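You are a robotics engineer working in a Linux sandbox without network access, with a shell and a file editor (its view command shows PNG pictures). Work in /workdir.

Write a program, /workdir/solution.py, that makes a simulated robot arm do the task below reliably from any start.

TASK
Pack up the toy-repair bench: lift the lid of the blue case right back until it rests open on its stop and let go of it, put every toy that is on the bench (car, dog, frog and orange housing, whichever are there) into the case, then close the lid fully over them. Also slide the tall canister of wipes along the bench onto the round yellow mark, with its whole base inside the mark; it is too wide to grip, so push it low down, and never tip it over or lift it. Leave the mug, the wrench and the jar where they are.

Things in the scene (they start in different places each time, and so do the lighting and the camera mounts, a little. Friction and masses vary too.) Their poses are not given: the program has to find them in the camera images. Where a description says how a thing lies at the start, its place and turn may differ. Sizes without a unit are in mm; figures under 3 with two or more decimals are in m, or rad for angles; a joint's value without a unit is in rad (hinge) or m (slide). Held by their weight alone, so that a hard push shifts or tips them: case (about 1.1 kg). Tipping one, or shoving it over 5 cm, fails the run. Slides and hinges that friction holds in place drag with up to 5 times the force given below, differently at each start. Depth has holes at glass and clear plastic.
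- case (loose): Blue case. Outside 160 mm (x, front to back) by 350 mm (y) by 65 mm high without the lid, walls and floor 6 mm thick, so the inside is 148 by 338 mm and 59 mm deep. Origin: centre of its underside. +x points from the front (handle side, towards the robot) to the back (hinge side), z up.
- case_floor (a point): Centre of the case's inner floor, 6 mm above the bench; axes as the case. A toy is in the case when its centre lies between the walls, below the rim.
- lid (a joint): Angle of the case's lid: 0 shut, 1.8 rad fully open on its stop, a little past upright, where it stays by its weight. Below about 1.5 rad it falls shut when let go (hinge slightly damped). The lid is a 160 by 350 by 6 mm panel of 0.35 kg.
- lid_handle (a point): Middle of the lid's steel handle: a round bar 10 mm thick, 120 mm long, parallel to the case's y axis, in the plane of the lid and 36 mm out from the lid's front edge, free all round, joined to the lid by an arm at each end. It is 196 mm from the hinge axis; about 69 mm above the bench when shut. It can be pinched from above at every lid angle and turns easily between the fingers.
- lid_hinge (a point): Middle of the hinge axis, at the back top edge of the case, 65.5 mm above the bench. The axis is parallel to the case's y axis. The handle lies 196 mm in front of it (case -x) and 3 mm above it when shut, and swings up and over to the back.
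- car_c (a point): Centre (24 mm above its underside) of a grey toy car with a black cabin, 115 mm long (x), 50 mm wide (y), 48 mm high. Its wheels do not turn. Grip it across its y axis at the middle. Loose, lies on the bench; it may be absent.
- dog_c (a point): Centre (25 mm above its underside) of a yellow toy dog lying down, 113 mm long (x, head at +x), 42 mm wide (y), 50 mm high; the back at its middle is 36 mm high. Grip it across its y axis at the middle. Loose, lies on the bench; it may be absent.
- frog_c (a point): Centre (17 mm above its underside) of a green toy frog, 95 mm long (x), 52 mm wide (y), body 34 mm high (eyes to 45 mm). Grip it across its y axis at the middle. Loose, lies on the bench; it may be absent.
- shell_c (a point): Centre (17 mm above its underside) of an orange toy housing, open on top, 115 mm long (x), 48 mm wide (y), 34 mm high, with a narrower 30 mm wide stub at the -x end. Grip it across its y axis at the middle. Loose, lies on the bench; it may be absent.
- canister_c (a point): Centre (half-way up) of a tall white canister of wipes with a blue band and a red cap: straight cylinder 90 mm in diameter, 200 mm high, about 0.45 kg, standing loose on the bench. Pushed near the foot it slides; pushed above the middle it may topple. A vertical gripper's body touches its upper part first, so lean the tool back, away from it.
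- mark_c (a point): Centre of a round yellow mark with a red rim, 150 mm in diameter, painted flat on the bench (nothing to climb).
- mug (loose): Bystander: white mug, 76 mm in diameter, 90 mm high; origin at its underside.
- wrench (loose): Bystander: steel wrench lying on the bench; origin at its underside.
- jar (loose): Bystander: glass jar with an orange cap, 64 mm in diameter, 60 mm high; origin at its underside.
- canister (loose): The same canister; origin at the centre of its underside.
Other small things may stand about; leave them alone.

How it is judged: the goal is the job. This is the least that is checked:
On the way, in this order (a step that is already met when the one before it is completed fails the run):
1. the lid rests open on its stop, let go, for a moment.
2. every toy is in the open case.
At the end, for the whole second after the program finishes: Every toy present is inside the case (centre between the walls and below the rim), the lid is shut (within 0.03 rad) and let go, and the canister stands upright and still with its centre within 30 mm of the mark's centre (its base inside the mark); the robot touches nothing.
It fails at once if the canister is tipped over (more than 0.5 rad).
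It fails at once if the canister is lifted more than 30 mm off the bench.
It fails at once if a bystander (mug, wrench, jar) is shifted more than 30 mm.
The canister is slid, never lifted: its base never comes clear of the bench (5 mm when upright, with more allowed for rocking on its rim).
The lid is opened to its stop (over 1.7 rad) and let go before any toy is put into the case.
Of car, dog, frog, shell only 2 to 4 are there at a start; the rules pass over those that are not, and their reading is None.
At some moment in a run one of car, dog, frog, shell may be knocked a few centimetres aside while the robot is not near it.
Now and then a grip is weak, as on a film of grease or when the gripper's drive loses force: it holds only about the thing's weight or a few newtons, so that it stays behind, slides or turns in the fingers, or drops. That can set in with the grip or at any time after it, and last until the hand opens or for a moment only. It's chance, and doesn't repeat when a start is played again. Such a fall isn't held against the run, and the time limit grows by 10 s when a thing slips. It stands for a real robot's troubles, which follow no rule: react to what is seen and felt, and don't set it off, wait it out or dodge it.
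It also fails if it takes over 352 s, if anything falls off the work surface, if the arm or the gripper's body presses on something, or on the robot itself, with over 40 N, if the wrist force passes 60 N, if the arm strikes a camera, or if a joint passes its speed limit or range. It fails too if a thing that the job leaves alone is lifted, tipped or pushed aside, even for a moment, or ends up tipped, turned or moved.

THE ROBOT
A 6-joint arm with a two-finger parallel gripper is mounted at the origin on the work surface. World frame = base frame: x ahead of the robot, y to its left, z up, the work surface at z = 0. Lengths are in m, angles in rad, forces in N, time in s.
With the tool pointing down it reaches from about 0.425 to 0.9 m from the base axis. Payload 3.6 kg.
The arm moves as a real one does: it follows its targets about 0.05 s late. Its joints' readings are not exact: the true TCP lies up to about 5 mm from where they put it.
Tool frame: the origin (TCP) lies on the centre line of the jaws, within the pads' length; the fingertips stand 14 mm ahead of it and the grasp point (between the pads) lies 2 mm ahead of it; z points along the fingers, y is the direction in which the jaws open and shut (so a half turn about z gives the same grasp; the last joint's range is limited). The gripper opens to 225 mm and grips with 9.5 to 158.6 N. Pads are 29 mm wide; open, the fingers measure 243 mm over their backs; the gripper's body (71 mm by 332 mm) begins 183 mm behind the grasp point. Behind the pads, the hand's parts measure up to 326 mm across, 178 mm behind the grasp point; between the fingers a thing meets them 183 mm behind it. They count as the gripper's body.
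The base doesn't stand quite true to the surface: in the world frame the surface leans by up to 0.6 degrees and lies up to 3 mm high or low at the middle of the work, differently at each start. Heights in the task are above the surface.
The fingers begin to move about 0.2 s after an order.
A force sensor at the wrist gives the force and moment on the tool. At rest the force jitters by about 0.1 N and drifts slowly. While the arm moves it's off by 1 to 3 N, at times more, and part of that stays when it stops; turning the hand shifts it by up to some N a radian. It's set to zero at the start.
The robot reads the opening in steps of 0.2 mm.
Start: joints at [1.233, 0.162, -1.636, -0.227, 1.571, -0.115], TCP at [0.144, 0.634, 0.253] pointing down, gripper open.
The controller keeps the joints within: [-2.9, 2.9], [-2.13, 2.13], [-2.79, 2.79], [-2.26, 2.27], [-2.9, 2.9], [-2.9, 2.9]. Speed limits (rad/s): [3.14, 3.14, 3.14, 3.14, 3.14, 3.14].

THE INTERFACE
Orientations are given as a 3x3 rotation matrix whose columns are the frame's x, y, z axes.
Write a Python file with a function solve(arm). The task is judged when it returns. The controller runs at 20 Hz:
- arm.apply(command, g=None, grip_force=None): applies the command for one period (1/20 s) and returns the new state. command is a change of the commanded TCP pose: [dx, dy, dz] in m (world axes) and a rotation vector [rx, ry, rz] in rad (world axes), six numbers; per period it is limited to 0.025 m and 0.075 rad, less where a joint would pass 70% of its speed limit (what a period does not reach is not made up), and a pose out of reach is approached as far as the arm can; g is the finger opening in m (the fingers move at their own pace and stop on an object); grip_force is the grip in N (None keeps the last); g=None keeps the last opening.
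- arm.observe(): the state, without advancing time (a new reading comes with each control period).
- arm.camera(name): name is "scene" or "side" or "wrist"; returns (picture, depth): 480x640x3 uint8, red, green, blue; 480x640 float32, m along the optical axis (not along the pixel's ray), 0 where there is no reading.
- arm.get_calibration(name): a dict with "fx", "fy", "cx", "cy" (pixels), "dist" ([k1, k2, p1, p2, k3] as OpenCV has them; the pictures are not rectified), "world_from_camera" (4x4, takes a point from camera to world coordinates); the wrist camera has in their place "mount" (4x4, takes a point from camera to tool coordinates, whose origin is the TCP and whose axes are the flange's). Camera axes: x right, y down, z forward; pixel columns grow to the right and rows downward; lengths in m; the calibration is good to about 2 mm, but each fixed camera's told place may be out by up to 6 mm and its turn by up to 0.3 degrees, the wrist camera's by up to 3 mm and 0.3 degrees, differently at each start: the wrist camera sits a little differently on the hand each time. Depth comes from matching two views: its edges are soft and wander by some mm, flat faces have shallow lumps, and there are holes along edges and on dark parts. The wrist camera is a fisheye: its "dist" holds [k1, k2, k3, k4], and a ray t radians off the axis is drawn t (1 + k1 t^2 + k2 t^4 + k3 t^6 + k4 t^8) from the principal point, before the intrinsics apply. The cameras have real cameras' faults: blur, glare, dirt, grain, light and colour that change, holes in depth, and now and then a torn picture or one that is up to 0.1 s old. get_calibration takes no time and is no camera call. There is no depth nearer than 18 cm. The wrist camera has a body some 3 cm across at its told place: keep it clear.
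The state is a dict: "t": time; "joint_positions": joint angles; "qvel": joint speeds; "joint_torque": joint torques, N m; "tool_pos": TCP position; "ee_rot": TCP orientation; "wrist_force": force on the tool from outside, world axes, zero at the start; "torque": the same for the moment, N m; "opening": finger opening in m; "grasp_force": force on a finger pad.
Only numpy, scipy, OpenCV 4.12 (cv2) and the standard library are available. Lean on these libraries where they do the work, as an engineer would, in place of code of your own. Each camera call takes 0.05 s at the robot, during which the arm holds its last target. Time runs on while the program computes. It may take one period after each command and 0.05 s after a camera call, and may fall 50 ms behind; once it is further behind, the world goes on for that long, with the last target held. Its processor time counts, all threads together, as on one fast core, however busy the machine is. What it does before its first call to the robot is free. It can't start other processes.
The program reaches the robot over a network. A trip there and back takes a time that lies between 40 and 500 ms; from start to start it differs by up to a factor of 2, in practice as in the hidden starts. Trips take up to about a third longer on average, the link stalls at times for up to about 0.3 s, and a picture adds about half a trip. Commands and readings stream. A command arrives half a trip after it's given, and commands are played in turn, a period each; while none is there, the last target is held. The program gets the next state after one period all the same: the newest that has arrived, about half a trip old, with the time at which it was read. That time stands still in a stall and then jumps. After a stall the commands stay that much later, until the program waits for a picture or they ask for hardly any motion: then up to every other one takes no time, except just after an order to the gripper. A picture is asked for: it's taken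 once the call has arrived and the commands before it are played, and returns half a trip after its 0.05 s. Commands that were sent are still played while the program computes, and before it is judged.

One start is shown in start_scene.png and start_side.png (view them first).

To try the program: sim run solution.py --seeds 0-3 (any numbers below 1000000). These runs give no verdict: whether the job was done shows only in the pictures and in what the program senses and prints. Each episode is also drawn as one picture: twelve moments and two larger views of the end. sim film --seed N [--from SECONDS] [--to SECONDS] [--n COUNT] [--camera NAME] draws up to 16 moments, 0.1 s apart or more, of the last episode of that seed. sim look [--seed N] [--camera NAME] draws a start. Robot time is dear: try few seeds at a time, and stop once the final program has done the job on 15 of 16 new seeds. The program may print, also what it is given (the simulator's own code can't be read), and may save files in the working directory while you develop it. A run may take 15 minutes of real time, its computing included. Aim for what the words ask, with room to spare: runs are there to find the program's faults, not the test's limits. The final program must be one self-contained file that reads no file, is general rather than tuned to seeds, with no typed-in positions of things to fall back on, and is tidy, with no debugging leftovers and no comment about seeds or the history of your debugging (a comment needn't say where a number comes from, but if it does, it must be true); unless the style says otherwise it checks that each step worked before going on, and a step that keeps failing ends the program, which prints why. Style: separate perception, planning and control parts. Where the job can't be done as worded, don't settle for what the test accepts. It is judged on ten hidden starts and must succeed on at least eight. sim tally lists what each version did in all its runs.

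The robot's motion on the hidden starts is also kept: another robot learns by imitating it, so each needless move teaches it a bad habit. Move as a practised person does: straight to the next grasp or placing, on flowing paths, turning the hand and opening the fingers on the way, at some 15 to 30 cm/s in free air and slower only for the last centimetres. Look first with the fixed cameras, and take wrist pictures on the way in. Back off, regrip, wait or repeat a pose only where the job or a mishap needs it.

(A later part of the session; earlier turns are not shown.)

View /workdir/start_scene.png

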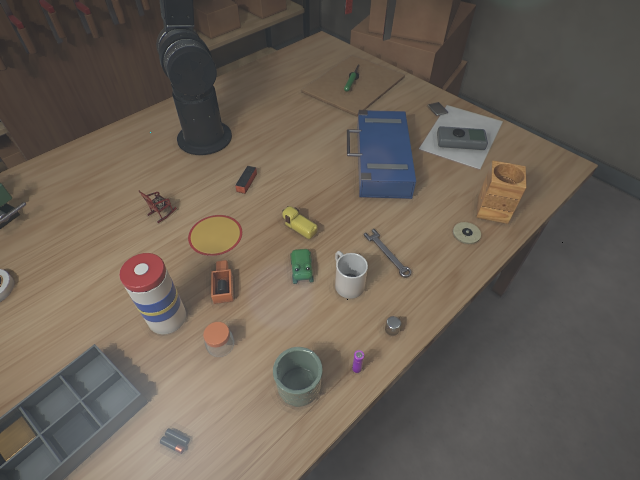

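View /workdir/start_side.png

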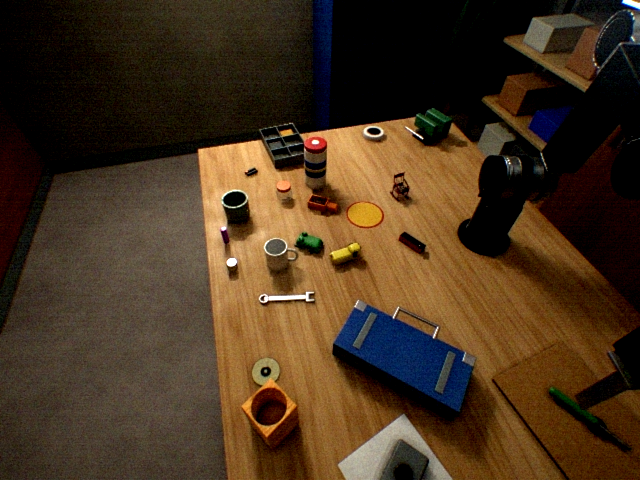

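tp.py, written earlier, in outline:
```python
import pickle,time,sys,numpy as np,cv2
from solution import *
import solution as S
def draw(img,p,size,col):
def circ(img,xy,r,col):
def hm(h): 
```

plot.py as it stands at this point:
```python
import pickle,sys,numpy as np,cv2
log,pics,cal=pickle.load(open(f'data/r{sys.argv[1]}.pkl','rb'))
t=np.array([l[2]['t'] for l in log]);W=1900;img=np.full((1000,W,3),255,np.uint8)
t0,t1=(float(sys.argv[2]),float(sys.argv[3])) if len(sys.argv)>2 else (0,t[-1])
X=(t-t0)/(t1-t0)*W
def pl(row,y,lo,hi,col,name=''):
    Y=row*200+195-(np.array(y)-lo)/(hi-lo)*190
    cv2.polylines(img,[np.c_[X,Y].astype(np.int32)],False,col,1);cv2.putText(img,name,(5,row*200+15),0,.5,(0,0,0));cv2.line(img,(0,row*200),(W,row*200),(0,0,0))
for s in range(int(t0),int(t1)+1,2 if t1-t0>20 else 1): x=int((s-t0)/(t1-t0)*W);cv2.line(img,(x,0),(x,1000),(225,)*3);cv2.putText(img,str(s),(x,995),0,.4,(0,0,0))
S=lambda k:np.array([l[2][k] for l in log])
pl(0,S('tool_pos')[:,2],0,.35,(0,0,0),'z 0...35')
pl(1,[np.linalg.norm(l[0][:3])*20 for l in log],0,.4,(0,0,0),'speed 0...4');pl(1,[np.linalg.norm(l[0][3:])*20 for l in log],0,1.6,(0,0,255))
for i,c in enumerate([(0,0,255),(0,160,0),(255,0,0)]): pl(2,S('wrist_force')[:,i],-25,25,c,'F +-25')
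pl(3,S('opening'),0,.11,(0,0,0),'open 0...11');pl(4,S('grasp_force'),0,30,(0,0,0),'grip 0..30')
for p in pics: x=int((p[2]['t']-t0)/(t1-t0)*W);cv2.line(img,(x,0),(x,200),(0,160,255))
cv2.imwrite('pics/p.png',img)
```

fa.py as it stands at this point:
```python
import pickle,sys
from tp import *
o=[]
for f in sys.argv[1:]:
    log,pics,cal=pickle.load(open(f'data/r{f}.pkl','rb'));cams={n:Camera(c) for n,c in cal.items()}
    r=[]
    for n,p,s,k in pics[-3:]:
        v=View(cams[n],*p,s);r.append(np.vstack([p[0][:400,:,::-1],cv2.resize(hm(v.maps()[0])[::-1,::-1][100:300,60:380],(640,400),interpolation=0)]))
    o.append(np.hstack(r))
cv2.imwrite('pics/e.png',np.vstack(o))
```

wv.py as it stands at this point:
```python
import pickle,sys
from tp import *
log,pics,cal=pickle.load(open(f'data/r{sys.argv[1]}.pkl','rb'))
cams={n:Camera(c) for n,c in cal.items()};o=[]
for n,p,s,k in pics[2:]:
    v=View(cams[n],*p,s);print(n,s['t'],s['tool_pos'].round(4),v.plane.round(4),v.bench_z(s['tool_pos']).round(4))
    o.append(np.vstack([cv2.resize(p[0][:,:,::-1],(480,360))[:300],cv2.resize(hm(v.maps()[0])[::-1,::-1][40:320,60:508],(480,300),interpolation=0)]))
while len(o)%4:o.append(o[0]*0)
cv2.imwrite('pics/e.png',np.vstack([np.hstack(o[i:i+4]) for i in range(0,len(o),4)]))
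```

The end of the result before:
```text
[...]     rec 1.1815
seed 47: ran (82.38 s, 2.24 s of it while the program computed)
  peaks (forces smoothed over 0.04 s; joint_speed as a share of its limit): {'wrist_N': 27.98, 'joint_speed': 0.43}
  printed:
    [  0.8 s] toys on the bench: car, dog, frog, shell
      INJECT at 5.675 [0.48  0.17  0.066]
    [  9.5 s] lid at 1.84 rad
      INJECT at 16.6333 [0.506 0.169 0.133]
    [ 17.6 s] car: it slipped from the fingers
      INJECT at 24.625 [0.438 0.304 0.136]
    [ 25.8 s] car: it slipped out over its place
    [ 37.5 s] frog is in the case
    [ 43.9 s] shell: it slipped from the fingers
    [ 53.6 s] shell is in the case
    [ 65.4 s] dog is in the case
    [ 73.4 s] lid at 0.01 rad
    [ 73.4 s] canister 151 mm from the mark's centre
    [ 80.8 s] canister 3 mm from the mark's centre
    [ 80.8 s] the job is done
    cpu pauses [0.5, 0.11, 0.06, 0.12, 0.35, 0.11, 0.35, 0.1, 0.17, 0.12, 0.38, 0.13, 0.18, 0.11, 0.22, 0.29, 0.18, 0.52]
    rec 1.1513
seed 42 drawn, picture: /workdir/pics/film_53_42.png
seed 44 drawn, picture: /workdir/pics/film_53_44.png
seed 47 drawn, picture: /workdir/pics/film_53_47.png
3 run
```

```bash
cd /workdir; sed -n '/^# Control/,$p' solution.py | head -330
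```

```bash
cd /workdir; sed -n '/^# Control/,$p' solution.py | tail -n +331; sim tally; wc solution.py
```

```text
# Control
# ======================================================================================

GRIP_DELAY = 4  # control periods from an order to the fingers' first motion
FINGER_SPEED = 0.13
# Light grips, so that a held thing gives way before the wrist force gets high.
TOY_GRIP, HANDLE_GRIP = 15.0, 11.0


class ForceAlarm:
    """Goes off, and stays so, when the wrist force has grown by `limit` in three readings running."""

    def __init__(self, limit):
        self.limit, self.least, self.time, self.count = limit, np.inf, -np.inf, 0

    @property
    def rung(self):
        return self.count >= 3

    def __call__(self, state):
        if state["t"] > self.time and not self.rung:
            force = np.linalg.norm(state["wrist_force"])
            self.time, self.least = state["t"], min(self.least, force)
            self.count = self.count + 1 if force > self.least + self.limit else 0
        return self.rung


class Hold:
    """Keeps watch on a gripped toy."""

    def __init__(self, grasp, width):
        self.grasp, self.width = grasp, width
        self.narrowest = width - 0.005
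        self.drop = 0.003  # how far above the floor to let go
        self.pressing = ForceAlarm(12.0)

    def disturbed(self, state):
        return self.pressing(state) or state["opening"] < self.narrowest or self.lost(state)

    def lost(self, state):
        return state["opening"] < self.width - 0.022 or state["grasp_force"] < 0.3

    def carry_on(self, state):
        """If the fingers have caught a narrower part of the toy, it has slid down and hangs lower."""
        if state["opening"] < self.narrowest:
            self.narrowest, self.drop = state["opening"] - 0.005, 0.025


class Robot:
    """Streams poses to the arm, works the gripper and takes pictures."""

    def __init__(self, arm):
        self.arm = arm
        self.cameras = {name: Camera(arm.get_calibration(name)) for name in ("scene", "side", "wrist")}
        self.state = arm.observe()
        rot = self.state["ee_rot"]
        self.pose = make_pose(self.state["tool_pos"], np.arctan2(rot[1, 0], rot[0, 0]))
        self.opening, self.grip_force = self.state["opening"], TOY_GRIP

    def step(self, pose, opening=None):
        before, after = rotations([self.pose, pose])
        command = np.r_[(pose - self.pose)[:3], Rotation.from_matrix(after @ before.T).as_rotvec()]
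        self.state = self.arm.apply(command, g=opening, grip_force=self.grip_force)
        self.pose = pose
        if opening is not None:
            self.opening = opening

    def hold(self, periods):
        for _ in range(periods):
            self.step(self.pose)

    def follow(self, poses, openings=None, alarm=None):
        """Plays the poses, with `openings` as {period: order to the fingers}.

        Brakes and returns False if `alarm(state)` goes off.
        """
        for k, pose in enumerate(poses):
            self.step(pose, (openings or {}).get(k))
            if alarm and alarm(self.state):
                for ahead in np.cumsum([0.7, 0.4, 0.15]):
                    self.step(np.array([np.interp(k + ahead, np.arange(len(poses)), c) for c in poses.T]))
                return False
        return True

    def reach_and_grip(self, poses, opening, force):
        """Goes in along the poses with the fingers at `opening` and shuts them on arrival.

        Returns the opening at which they come to rest, or None if the hand ran into something.
        """
        narrowing = GRIP_DELAY + int(abs(opening - self.opening) / FINGER_SPEED / PERIOD)
        poses = np.r_[np.tile(self.pose, (max(narrowing - 7, 0), 1)), poses]
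        self.grip_force = force
        if not self.follow(poses[:1 - GRIP_DELAY], {0: opening}, ForceAlarm(10.0)):
            return None
        self.follow(poses[1 - GRIP_DELAY:], {0: 0.0})
        readings = [self.state]
        for _ in range(60):
            self.hold(1)
            if self.state["t"] > readings[-1]["t"] + 0.02:
                readings.append(self.state)
                openings = [state["opening"] for state in readings[-3:]]
                if len(openings) == 3 and np.ptp(openings) < 0.0007 and openings[-1] < opening - 0.004:
                    break
        return self.state["opening"]

    def release(self, opening):
        """Orders the fingers open and waits until they let go.  Returns the states read meanwhile."""
        states = []
        for _ in range(GRIP_DELAY + 2):
            self.step(self.pose, opening)
            states.append(self.state)
        return states

    def await_fingers(self):
        for _ in range(40):
            if abs(self.state["opening"] - self.opening) < 0.015:
                break
            self.hold(1)

    def look(self, name, case=None, loaded=False):
        if name == "wrist":
            self.hold(3)  # the arm lags, and a picture may be a little old
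        picture, depth = self.arm.camera(name)
        self.state = self.arm.observe()
        return View(self.cameras[name], picture, depth, self.state, case, loaded)


# ======================================================================================
# The job
# ======================================================================================

ATTEMPTS = 4
HANDLE_OPENING = 0.036
# Pinched near upright, the lid turns a small error in height into a shove on the case.
# Above STEEP the bar therefore runs loose between the fingers.
STEEP, LOOSE_OPENING = 0.95, 0.016
LEAST_ROOM = 0.003  # between the hand and other things, at a grasp
LID_SHUT, LID_OPEN = 0.025, 1.7
LID_SPEED, PUSH_SPEED = 0.18, 0.1


def settled(lid_angle):
    return lid_angle is not None and not LID_SHUT <= lid_angle <= LID_OPEN


class Job:
    """The steps of the job, and what is known of the scene between them."""

    def __init__(self, arm):
        self.robot = Robot(arm)
        self.case = self.canister = self.bench = self.clutter = self.first_views = None
        self.late_views = []  # taken with the toys off the bench
        self.lid_angle = 0.0
        self.loose, self.packed = {}, {}  # toys by name

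    def run(self):
        self.survey()
        self.open_lid()
        for _ in range(ATTEMPTS):
            self.pack_toys()
            if self.inspect_case():
                break
        else:
            raise StepFailed("the toys do not come to lie in the case")
        self.close_lid()
        self.slide_canister()

    def report(self, text):
        print(f"[{self.robot.state['t']:5.1f} s] {text}")

    # ---- what is where ----

    def look(self, camera, loaded=False):
        return self.robot.look(camera, self.case, loaded)

    def survey(self):
        """First look, with the fixed cameras."""
        for _ in range(ATTEMPTS):
            views = [self.look("scene"), self.look("side")]
            cases = [find_shut_case(view) for view in views]
            canisters = [find_canister(view) for view in views]
            if cases[0] is not None and canisters[0] is not None:
                break
        else:
            raise StepFailed("the case or the canister is not to be seen")
        self.first_views = views
        self.case, self.canister, self.bench = cases[0], canisters[0], Bench(views)
        offsets = [cases[0].xy - cases[1].xy] if cases[1] else []
        if canisters[1] is not None:
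            offsets.append(canisters[0] - canisters[1])
        offsets = [offset for offset in offsets if np.linalg.norm(offset) < 0.04]
        if offsets:
            self.correct_camera(views[1], np.mean(offsets, axis=0))
        self.note_toys(views)
        self.report("toys on the bench: " + ", ".join(self.loose))

    @staticmethod
    def correct_camera(view, shift):
        view.camera.shift = view.camera.shift + shift
        view.move(shift)

    def align_with_hand(self, shift):
        """Moves all that the fixed cameras see to where the wrist camera finds it."""
        for view in self.first_views:
            self.correct_camera(view, shift)
        self.canister = self.canister + shift
        self.clutter[:, :2] += shift
        for toy in self.loose.values():
            toy.xy = toy.xy + shift

    def fixtures(self):
        return fixture_heights(self.case, self.lid_angle, self.canister)

    def toys(self, without=None):
        return [toy for toy in [*self.loose.values(), *self.packed.values()] if toy.name != without]

    def file_toy(self, toy):
        self.loose.pop(toy.name, None)
        self.packed.pop(toy.name, None)
        (self.packed if self.case.holds(toy) else self.loose)[toy.name] = toy

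    def note_toys(self, views):
        """Updates the toys and the clutter from these views; returns the toys that were seen."""
        fixtures = self.fixtures()
        found = find_toys(views, self.case, fixtures, self.loose | self.packed)
        for toy in found.values():
            self.file_toy(toy)
        self.clutter = loose_points(fused_height(views), fixtures, self.toys(), 0.02, 0.012)
        return found

    def obstacles(self, without=None, canister=True, wrist_view=None):
        """Obstacle points in the world frame, leaving out the toy `without`."""
        name = without.name if without else None
        points = np.concatenate([self.clutter, *(toy.points() for toy in self.toys(name))])
        if wrist_view:
            close_up = loose_points(wrist_view.maps()[0], self.fixtures(), [without], 0.007, 0.007)
            points = np.r_[still_there(wrist_view, points), close_up]
        points = np.r_[points, self.case.points(self.lid_angle)]
        return self.bench.lift(np.r_[points, canister_points(self.canister)] if canister else points)

    # ---- moving about ----

    def above(self, xy, height):
        return self.bench.z(xy) + height

    def route(self, goal, opening, arrive_z=0.0):
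        """Path for the empty hand, which first rises clear of whatever it is among."""
        start = self.robot.pose
        leave_z = max(self.above(start[:2], HOVER_HEIGHT), start[2] + 0.06 * self.at_open_handle())
        boxes = hand_boxes(max(opening, self.robot.opening))
        boxes[:2] = hand_boxes(self.robot.opening)[:2]
        return plan_route(start, goal, leave_z, arrive_z, boxes, self.obstacles())

    def at_open_handle(self):
        return np.linalg.norm(self.robot.pose[:3] - self.case.handle(LID_STOP)) < 0.03

    def travel(self, goal, opening, arrive_z=0.0, end_speed=0.03):
        """Moves the empty hand to the goal, setting the fingers once they are out in the open."""
        poses = timed(self.route(goal, opening, arrive_z), end_speed=end_speed)
        low = poses[:len(poses) // 2, 2] < self.above(poses[0, :2], 0.075)
        if not self.robot.follow(poses, {int(low.sum()): opening}, ForceAlarm(15.0)):
            raise StepFailed("the hand ran into something on its way")

    def descent(self, goal, straight):
        """From the hand's pose to the goal, with the last `straight` metres vertical."""
        start = self.robot.pose
        return timed(rounded(start, raised(goal, min(straight, 0.8 * (start[2] - goal[2]))), goal), 0.2)

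    # ---- the lid ----

    def hover_over_handle(self, opening):
        handle = plan_lid_swing(self.case, self.bench, [self.lid_angle], self.robot.pose[3])[0]
        hover = raised(handle, 0.06 if self.lid_angle else 0.08)
        if np.linalg.norm((hover - self.robot.pose) * METRIC) > 0.02:
            self.travel(hover, opening, arrive_z=hover[2])
        return self.look("wrist")

    def lid_arc(self, to_angle):
        """Timed poses that swing the lid, and the period at which to change the hold on the bar."""
        angles = np.linspace(self.lid_angle, to_angle, 120)
        arc = plan_lid_swing(self.case, self.bench, angles, self.robot.pose[3])
        swing = timed(arc, LID_SPEED)
        steep = arc[np.argmin(np.abs(angles - STEEP))]
        return arc[0], swing, int(np.argmin(np.linalg.norm(swing - steep, axis=1))) - GRIP_DELAY

    def swing_lid(self, swing, openings):
        """Returns whether the handle stayed between the fingers."""
        pressing = ForceAlarm(25.0)
        return self.robot.follow(swing, openings, lambda state: state["opening"] < 0.005 or pressing(state))

    def let_go_of_lid(self, held):
        """Returns the lid's angle, and the scene view taken for it."""
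        robot = self.robot
        robot.release(HANDLE_OPENING)
        view = angle = None
        if held:
            view = self.look("scene")
            angle = measure_lid_angle(view, self.case)
        else:
            self.report("lost the lid's handle")
        if not settled(angle):  # get clear of it, and give it time to fall one way or the other
            robot.follow(timed(rounded(robot.pose, raised(robot.pose, 0.06))))
            for _ in range(ATTEMPTS):
                view = self.look("scene")
                angle = measure_lid_angle(view, self.case)
                if angle is None:
                    angle = measure_lid_angle(self.look("side"), self.case)
                if settled(angle):
                    break
        if angle is None:
            raise StepFailed("the lid is not to be seen")
        self.report(f"lid at {angle:.2f} rad")
        return angle, view

    def open_lid(self):
        aligned = False
        for _ in range(ATTEMPTS):
            view = self.hover_over_handle(HANDLE_OPENING)
            case = find_shut_case(view, self.case.xy)
            if case is None:
                continue
            if not aligned:
                self.align_with_hand(case.xy - self.case.xy)
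                aligned = True
            self.case = case
            self.bench.add(view, self.robot.pose[:2])
            start, swing, steep = self.lid_arc(LID_STOP - 0.02)
            grip = self.robot.reach_and_grip(self.descent(start, 0.05), HANDLE_OPENING, HANDLE_GRIP)
            held = grip is not None and 0.006 < grip < 0.016 and self.swing_lid(swing, {steep: LOOSE_OPENING})
            angle, _ = self.let_go_of_lid(held)
```

```text
            if angle > LID_OPEN:
                self.lid_angle = LID_STOP
                return
        raise StepFailed("the lid does not stay open")

    def take_open_handle_sight(self):
        """Hovers over the open lid's handle and corrects the case's place by it."""
        view = self.hover_over_handle(HANDLE_OPENING)
        offset = find_open_handle(view, self.case)
        if offset is not None:
            self.case.xy = self.case.xy + offset * heading(self.case.yaw)
        return view

    def inspect_case(self):
        """On the way to the handle: whether the toys lie so that the lid can shut."""
        view = self.take_open_handle_sight()
        self.late_views = [view]
        self.update_packed(view)
        if case_is_packed(view, self.case, self.packed.values()):
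            return True
        self.report("the case does not look as expected")
        found = self.note_toys([self.look("scene"), self.look("side"), view])
        return not self.loose and all(name in found for name in self.packed)

    def close_lid(self):
        """Starts from above the open lid's handle."""
        for _ in range(ATTEMPTS):
            start, swing, steep = self.lid_arc(0.025)
            descent = self.descent(start, 0.05)
            self.robot.grip_force = HANDLE_GRIP
            held = (self.robot.follow(descent, {len(descent) - GRIP_DELAY: LOOSE_OPENING}, ForceAlarm(10.0))
                    and self.swing_lid(swing, {steep - 2: 0.0}))
            angle, view = self.let_go_of_lid(held)
            if angle < LID_SHUT:
                self.lid_angle = 0.0
                self.late_views.append(view)
                return
            if angle < 1.5:
                raise StepFailed("something keeps the lid from shutting")
            self.take_open_handle_sight()
        raise StepFailed("the lid does not come off its stop")

    # ---- the toys ----

    def grasp_for(self, toy, wrist_view=None):
        obstacles = self.obstacles(toy, wrist_view=wrist_view)
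        return plan_grasp(toy, self.bench, obstacles, self.robot.pose[3], self.case.yaw)

    def next_grasp(self, failures):
        """The nearest toy that can be gripped freely, or else the least hemmed in."""
        best = (np.inf, None)
        for toy in sorted(self.loose.values(), key=lambda t: np.linalg.norm(t.xy - self.case.xy)):
            grasp = self.grasp_for(toy)
            if grasp is None:
                continue
            cost = grasp.cost + 0.05 * max(failures[toy.name] - 1, 0)
            # A toy that is in the case's way comes before the rest.
            if cost < 0.012 or self.case.within(toy.xy, CASE_SIZE):
                return grasp
            if cost < best[0]:
                best = (cost, grasp)
        if best[1] is None:
            raise StepFailed("out of reach: " + ", ".join(self.loose))
        return best[1]

    def pack_toys(self):
        failures = dict.fromkeys(TOY_SIZES, 0)
        while self.loose:
            grasp = self.next_grasp(failures)
            name = grasp.toy.name
            try:
                self.pack_toy(grasp)
            except (Mishap, NoRoom) as trouble:
                self.report(f"{name}: {trouble}")
                failures[name] += 1
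                if failures[name] > ATTEMPTS:
                    raise StepFailed(f"the {name} could not be packed: {trouble}")
                if isinstance(trouble, NoRoom) and self.packed:
                    in_the_way = most_wasteful(self.case, self.packed.values())
                    self.loose[in_the_way] = self.packed.pop(in_the_way)
                else:
                    self.find_again(name)
            else:
                self.report(f"{name} is in the case")
                if not self.loose:
                    self.note_toys_left_behind()

    def note_toys_left_behind(self):
        for toy in find_toys([self.look("scene")], self.case, self.fixtures(), self.packed).values():
            if not self.case.within(toy.xy, CASE_SIZE, 0.02):
                self.file_toy(toy)

    def find_again(self, name):
        """After a mishap: looks for the toy, from above the spot if the fixed cameras miss it."""
        spot = self.robot.pose[:2]
        guesses = [spot, self.loose[name].xy]
        self.loose[name] = replace(self.loose[name], xy=spot)
        if name in self.note_toys([self.look("scene"), self.look("side")]):
            return
        for guess in guesses:
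            above = self.bench.lift([*(guess - 0.04 * heading(self.case.yaw)), 0.24])
            self.travel(make_pose(above, self.case.yaw), HOVER_OPENING)
            view = self.look("wrist")
            if name in self.note_toys([self.look("scene"), self.look("side"), view]):
                return
            expected = replace(self.loose[name], xy=guess)
            toy = refine_toy(view, expected, self.toys(name), self.case, self.fixtures())
            if toy:
                return self.file_toy(toy)
        raise StepFailed(f"the {name} is not to be seen")

    def pack_toy(self, grasp):
        """Picks one toy up and lays it in the case."""
        slot = plan_slot(self.case, grasp.toy, self.packed.values())
        if slot is None:
            raise NoRoom("there is no room in the case")
        toy, view = self.sight(grasp)
        grasp = self.grasp_for(toy, view)
        if grasp is None or grasp.room < LEAST_ROOM:
            self.pull_clear(toy, view)
            raise Mishap("it had to be pulled clear first")
        hold = self.grip(grasp)

        # Toys may have moved in the case: look in from over its front wall.
        def lookout():
            pose = plan_release(self.case, self.bench, grasp, slot, hold.drop)
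            pose[:2] -= 0.075 * heading(self.case.yaw)
            return at_least(pose, self.carrying_z(hold))

        self.carry(hold, lookout)
        slot = self.choose_slot(self.look("wrist", loaded=True), toy)
        if slot is None:
            self.set_down(hold, lambda: raised(grasp.pose, hold.drop))
            raise NoRoom("there is no room in the case")
        self.set_down(hold, lambda: plan_release(self.case, self.bench, grasp, slot, hold.drop))
        del self.loose[toy.name]
        self.packed[toy.name] = replace(toy, xy=self.case.to_world([0, slot]), yaw=self.case.yaw,
                                        top=CASE_FLOOR + toy.size[2])

    def sight(self, grasp):
        """Goes above the toy.  Returns it as the wrist camera finds it, and that view."""
        toy = grasp.toy
        self.travel(at_least(raised(grasp.pose, 0.08), self.above(toy.xy, HOVER_HEIGHT)), HOVER_OPENING)
        self.robot.await_fingers()
        view = self.look("wrist")
        self.bench.add(view, toy.xy)
        toy = refine_toy(view, toy, self.toys(toy.name), self.case, self.fixtures())
        if toy is None:
            raise Mishap("it is not where it was")
        self.loose[toy.name] = toy
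        return toy, view

    def grip(self, grasp):
        width = self.robot.reach_and_grip(self.descent(grasp.pose, 0.085), grasp.opening, TOY_GRIP)
        if width is None or abs(width - grasp.toy.size[1]) > 0.018:
            self.robot.release(grasp.opening)
            raise Mishap("the grip missed")
        return Hold(grasp, width)

    def pull_clear(self, toy, view):
        """Moves a toy that lies too close to something, gripping it by its ends."""
        grasp = self.grasp_for(replace(toy, yaw=toy.yaw + np.pi / 2, endwise=True), view)
        shift = plan_pull_clear(toy, self.bench, self.obstacles(toy, wrist_view=view))
        if grasp is None or grasp.room < LEAST_ROOM or shift is None:
            raise Mishap("there is no room for the fingers")
        self.travel(at_least(grasp.pose, self.robot.pose[2]), grasp.opening)
        hold = self.grip(grasp)
        self.set_down(hold, lambda: grasp.pose + [*shift, hold.drop - toy.underside, 0, 0, 0])

    def choose_slot(self, view, toy):
        """Updates the case and its contents from a wrist view into it, and finds the toy a slot."""
        self.case = find_open_case(view, self.case)
        lid_angle = measure_lid_angle(view, self.case)
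        if lid_angle is not None and lid_angle < LID_OPEN:
            raise StepFailed("the lid has come off its stop")
        self.bench.add(view, self.robot.pose[:2])
        self.update_packed(view)
        return plan_slot(self.case, toy, self.packed.values(), occupied_in_case(view, self.case))

    def update_packed(self, view):
        fixtures = self.fixtures()
        for toy in sorted(self.packed.values(), key=lambda t: -bare_share(view, t)):
            others = [other for other in self.packed.values() if other is not toy]
            found = refine_toy(view, toy, others, self.case, fixtures)
            if found and self.case.within(found.xy, CASE_INSIDE):
                self.packed[toy.name] = found

    def carrying_z(self, hold):
        return self.above(self.case.xy, HOVER_HEIGHT) + hold.drop

    def carry(self, hold, plan_goal, creep=0.0):
        """Takes the held toy to the pose that `plan_goal` gives, watching the grip."""
        robot = self.robot
        obstacles = self.obstacles(hold.grasp.toy)
        boxes = np.r_[hand_boxes(hold.width), hold.grasp.load_box()]
        for _ in range(2 * ATTEMPTS):
            start, goal, cruise = robot.pose, plan_goal(), self.carrying_z(hold)
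            if np.linalg.norm((start - goal)[:2]) < 0.01 and start[2] > goal[2]:
                path = rounded(start, goal)
            else:
                leave_z = max(cruise, hold.grasp.pose[2] + 0.06)
                path = plan_route(start, goal, leave_z, cruise, boxes, obstacles)
            if robot.follow(timed(path, creep=creep), alarm=hold.disturbed):
                return
            robot.follow([robot.pose] * 4, alarm=hold.pressing)
            over_goal = np.linalg.norm((robot.pose - goal)[:2]) < 0.02
            if hold.lost(robot.state):
                in_the_open = robot.pose[2] > cruise - 0.04
                robot.step(robot.pose, hold.grasp.opening if in_the_open else hold.width + 0.009)
                raise Mishap("it slipped from the fingers")
            if creep and over_goal and (hold.pressing.rung or robot.pose[2] < goal[2] + 0.03):
                return  # as far down as it safely goes
            if hold.pressing.rung:
                raise StepFailed(f"the {hold.grasp.toy.name} ran into something")
            hold.carry_on(robot.state)
        raise StepFailed(f"the {hold.grasp.toy.name} keeps moving in the fingers")

    def set_down(self, hold, plan_goal):
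        # The end is slow: should the toy drop out, the fingers must stop before they land on it.
        self.carry(hold, plan_goal, creep=0.022)
        states = self.robot.release(hold.width + 0.009)
        if any(state["opening"] < hold.narrowest for state in states):
            raise Mishap("it slipped out over its place")
        if any(hold.pressing(state) for state in states):
            raise Mishap("it touched down early")

    # ---- the canister ----

    def slide_canister(self):
        mark = find_mark([*self.late_views, self.first_views[1]])
        if mark is None:
            raise StepFailed("the yellow mark is not to be seen")
        self.locate_canister(self.late_views[-1:])
        for pushes in itertools.count():
            miss = np.linalg.norm(mark - self.canister)
            self.report(f"canister {1000 * miss:.0f} mm from the mark's centre")
            if miss < 0.016:
                break
            if pushes > ATTEMPTS:
                raise StepFailed("the canister does not get onto the mark")
            self.push(mark)
            self.locate_canister([self.look("side")])
        if pushes == 0:
            self.robot.follow(timed(rounded(self.robot.pose, raised(self.robot.pose, 0.08))))

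    def locate_canister(self, views):
        """Finds the canister in these views, or else in further ones."""
        for camera in ("scene", "side", "wrist", None):
            cap = find_canister(views[-1])
            found = refine_canister(views, self.canister) if cap is None else cap
            if found is not None:
                self.canister = found
                return
            if camera:
                views = [*views, self.look(camera)]
        raise StepFailed("the canister is not seen standing")

    def push(self, mark):
        robot = self.robot
        obstacles = self.obstacles(canister=False)
        first, last, goal = plan_push(self.canister, mark, self.bench, obstacles, robot.pose[3])
        self.travel(first, PUSH_OPENING, arrive_z=first[2] + 0.11, end_speed=0.06)
        robot.follow(timed(rounded(first, last), PUSH_SPEED), alarm=ForceAlarm(20.0))
        self.canister = goal + (robot.pose - last)[:2]
        back = robot.pose + 0.03 * (first - last) / np.linalg.norm(first - last)
        robot.follow(timed(rounded(robot.pose, back, raised(back, 0.07)), end_speed=0.1))


def solve(arm):
    job = Job(arm)
    try:
        job.run()
    except StepFailed as failure:
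        job.report(f"stopped: {failure}")
    else:
        job.report("the job is done")
version 1, grab.py: 12 runs, on seeds 0-11; peak wrist force 0 N, highest fall 0 mm, largest shift of a thing to be left alone 0 mm
version 2, explore.py: 1 runs, on seeds 2; peak wrist force 9 N, highest fall 0 mm, largest shift of a thing to be left alone 0 mm
version 3, dev.py: 1 runs, on seeds 2; peak wrist force 22 N, highest fall 1 mm, largest shift of a thing to be left alone 0 mm
version 4, dev.py: 8 runs, on seeds 20-27; peak wrist force 32 N, highest fall 7 mm, largest shift of a thing to be left alone 0 mm
version 5, dev.py: 4 runs, on seeds 23-26; peak wrist force 70 N, highest fall 1 mm, largest shift of a thing to be left alone 0 mm
version 6, dev.py: 4 runs, on seeds 23-26; peak wrist force 26 N, highest fall 1 mm, largest shift of a thing to be left alone 0 mm
version 7, dev.py: 6 runs, on seeds 30-35; peak wrist force 27 N, highest fall 49 mm, largest shift of a thing to be left alone 0 mm
version 8, dev.py: 8 runs, on seeds 40-47; peak wrist force 62 N, highest fall 82 mm, largest shift of a thing to be left alone 8 mm
version 9, dev.py: 6 runs, on seeds 41-42,44-47; peak wrist force 62 N, highest fall 79 mm, largest shift of a thing to be left alone 12 mm
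version 10, dev.py: 3 runs, on seeds 42,44,47; peak wrist force 28 N, highest fall 81 mm, largest shift of a thing to be left alone 0 mm
The program as it stands hasn't run.
 1626  8377 72396 solution.py
```

```bash
cd /workdir; cat > df.py <<'E'
import pickle,sys,cv2,numpy as np
o=[]
for f in sys.argv[1:]:
    log,pics,cal=pickle.load(open(f'data/r{f}.pkl','rb'));sc=[p[1][0] for p in pics if p[0]=='scene']
    g=[cv2.GaussianBlur(cv2.cvtColor(i,cv2.COLOR_RGB2GRAY),(0,0),.7).astype(float) for i in(sc[0],sc[-1])];g=[np.clip(x/np.median(x[250:400,100:400])*150,0,255) for x in g]
    im=np.dstack([g[1],g[1],g[0]]).astype(np.uint8)[100:420,100:530];im=cv2.resize(im,None,fx=1.45,fy=1.45);cv2.putText(im,f,(5,20),0,.7,(0,255,255));o.append(im)
while len(o)%3:o.append(o[0]*0)
cv2.imwrite('pics/e.png',np.vstack([np.hstack(o[i:i+3]) for i in range(0,len(o),3)]))
E
python3 df.py 1.1879 1.1505 1.1693 1.1672 1.1558 1.1513; sim film --seed 40 --from 44 --to 60 --n 16 --camera wrist
```

View /workdir/pics/e.png

View /workdir/pics/part_8_40.png

```text
picture: /workdir/pics/part_8_40.png
```

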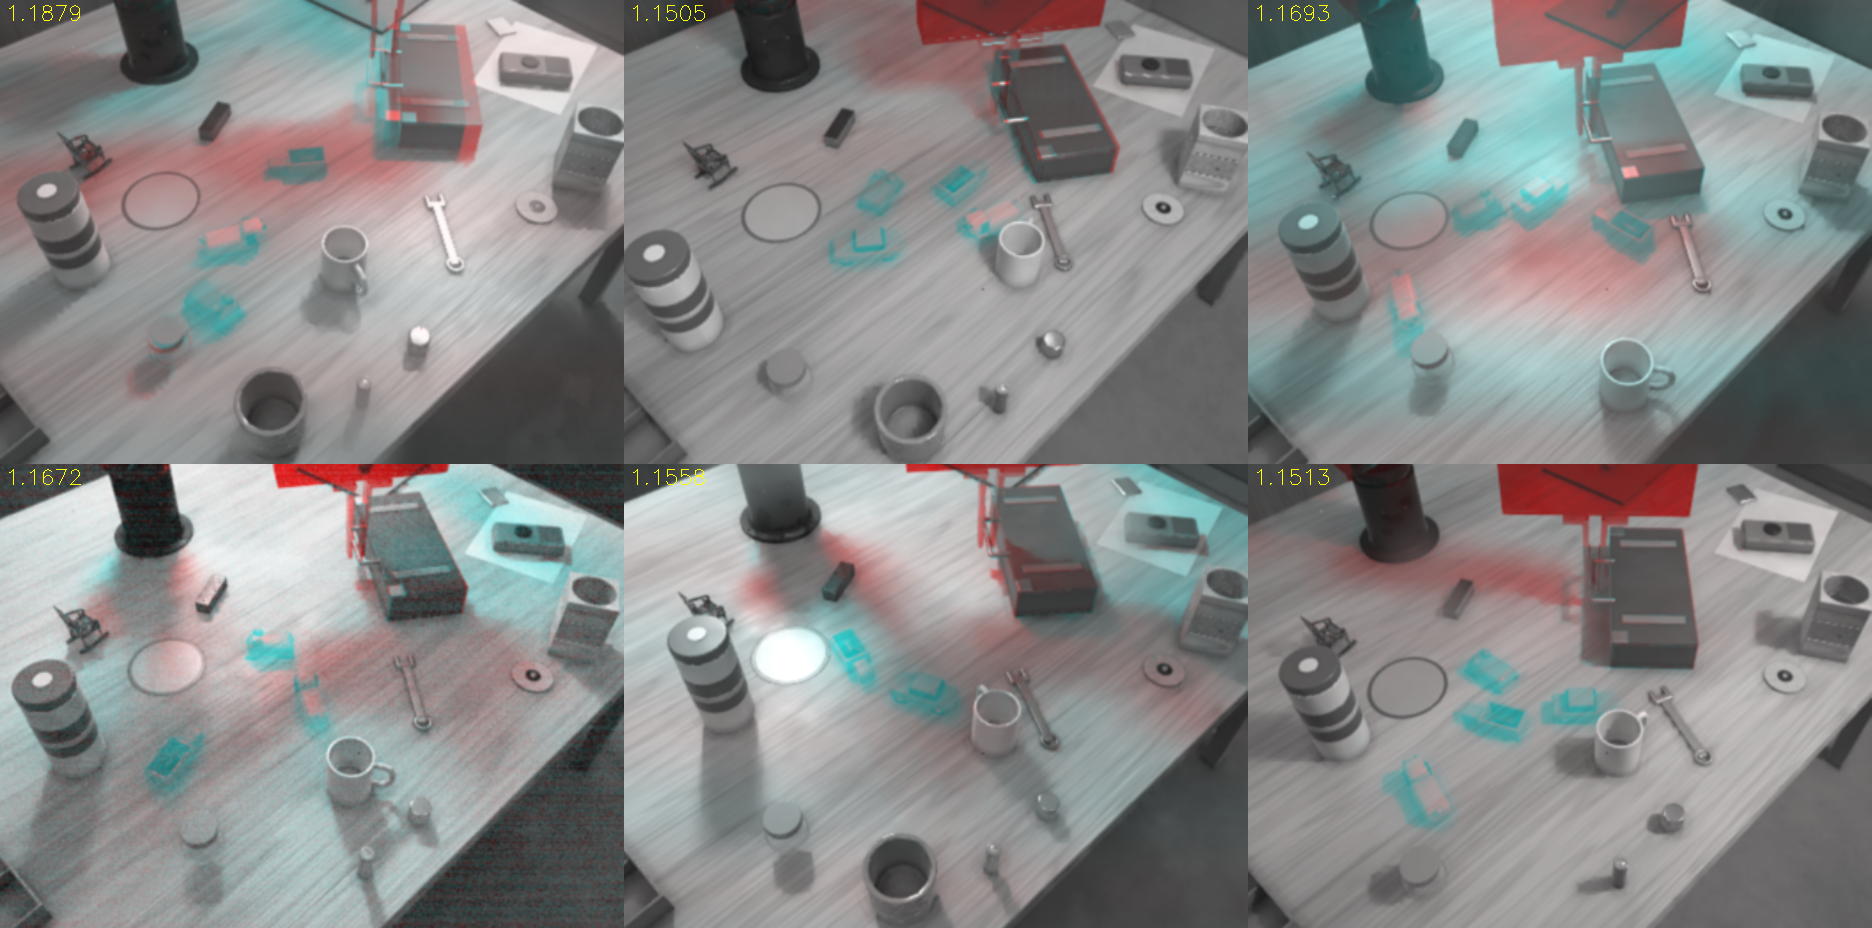

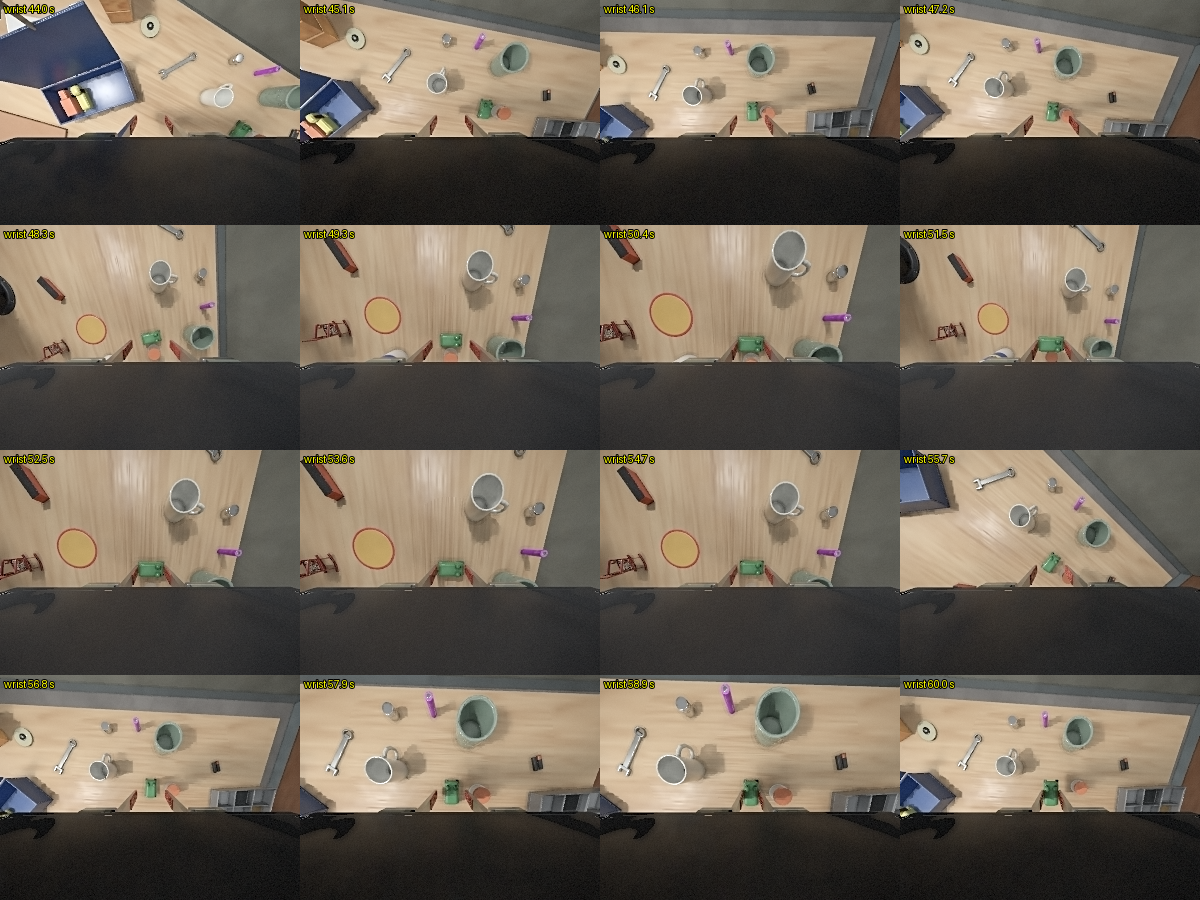

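```bash
cd /workdir; cat > jar.py <<'E'
import pickle,sys
from tp import *
log,pics,cal=pickle.load(open('data/r1.1879.pkl','rb'));cams={n:Camera(c) for n,c in cal.items()};o=[]
for n,p,s,k in pics:
    v=View(cams[n],*p,s);h=v.maps()[0];part=window(np.array([.68,-.33]),.12)
    m=(abs(h[part]-.06)<.006)
    if m.sum()>30:
        print(n,s['t'],m.sum(),GRID_XY[part][m].mean(0).round(4),s['tool_pos'].round(3))
        i=cv2.resize(hm(h[part])[::-1,::-1],(380,380),interpolation=0);cv2.putText(i,f"{n} {s['t']:.1f}",(5,20),0,.7,(255,255,255));o.append(i)
while len(o)%5:o.append(o[0]*0)
cv2.imwrite('pics/e.png',np.vstack([np.hstack(o[i:i+5]) for i in range(0,len(o),5)]))
E
python3 jar.py; python3 plot.py 1.1879 45 62
```

View /workdir/pics/e.png

```text
scene 0.3917 393 [ 0.6682 -0.381 ] [0.144 0.634 0.252]
side 0.825 282 [ 0.6638 -0.3749] [0.144 0.634 0.252]
scene 8.8833 396 [ 0.6683 -0.3808] [0.58  0.462 0.254]
scene 18.4083 404 [ 0.668  -0.3804] [0.356 0.414 0.139]
side 18.775 193 [ 0.6648 -0.3832] [0.356 0.414 0.139]
scene 29.0583 401 [ 0.6693 -0.3892] [0.424 0.484 0.035]
side 29.4583 285 [ 0.6665 -0.3841] [0.423 0.484 0.034]
wrist 46.4 302 [ 0.6754 -0.3929] [ 0.665 -0.316  0.136]
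scene 53.5167 411 [ 0.6707 -0.3892] [ 0.665 -0.293  0.029]
side 53.9333 310 [ 0.6676 -0.3867] [ 0.665 -0.293  0.029]
wrist 56.8167 336 [ 0.6727 -0.394 ] [ 0.67  -0.292  0.138]
scene 65.5833 398 [ 0.6699 -0.3892] [0.523 0.381 0.033]
scene 73.1333 402 [ 0.6696 -0.3891] [0.43  0.314 0.065]
scene 74.35 396 [ 0.6697 -0.3895] [0.429 0.313 0.124]
side 82.6833 254 [ 0.6676 -0.3839] [ 0.403 -0.311  0.102]
```

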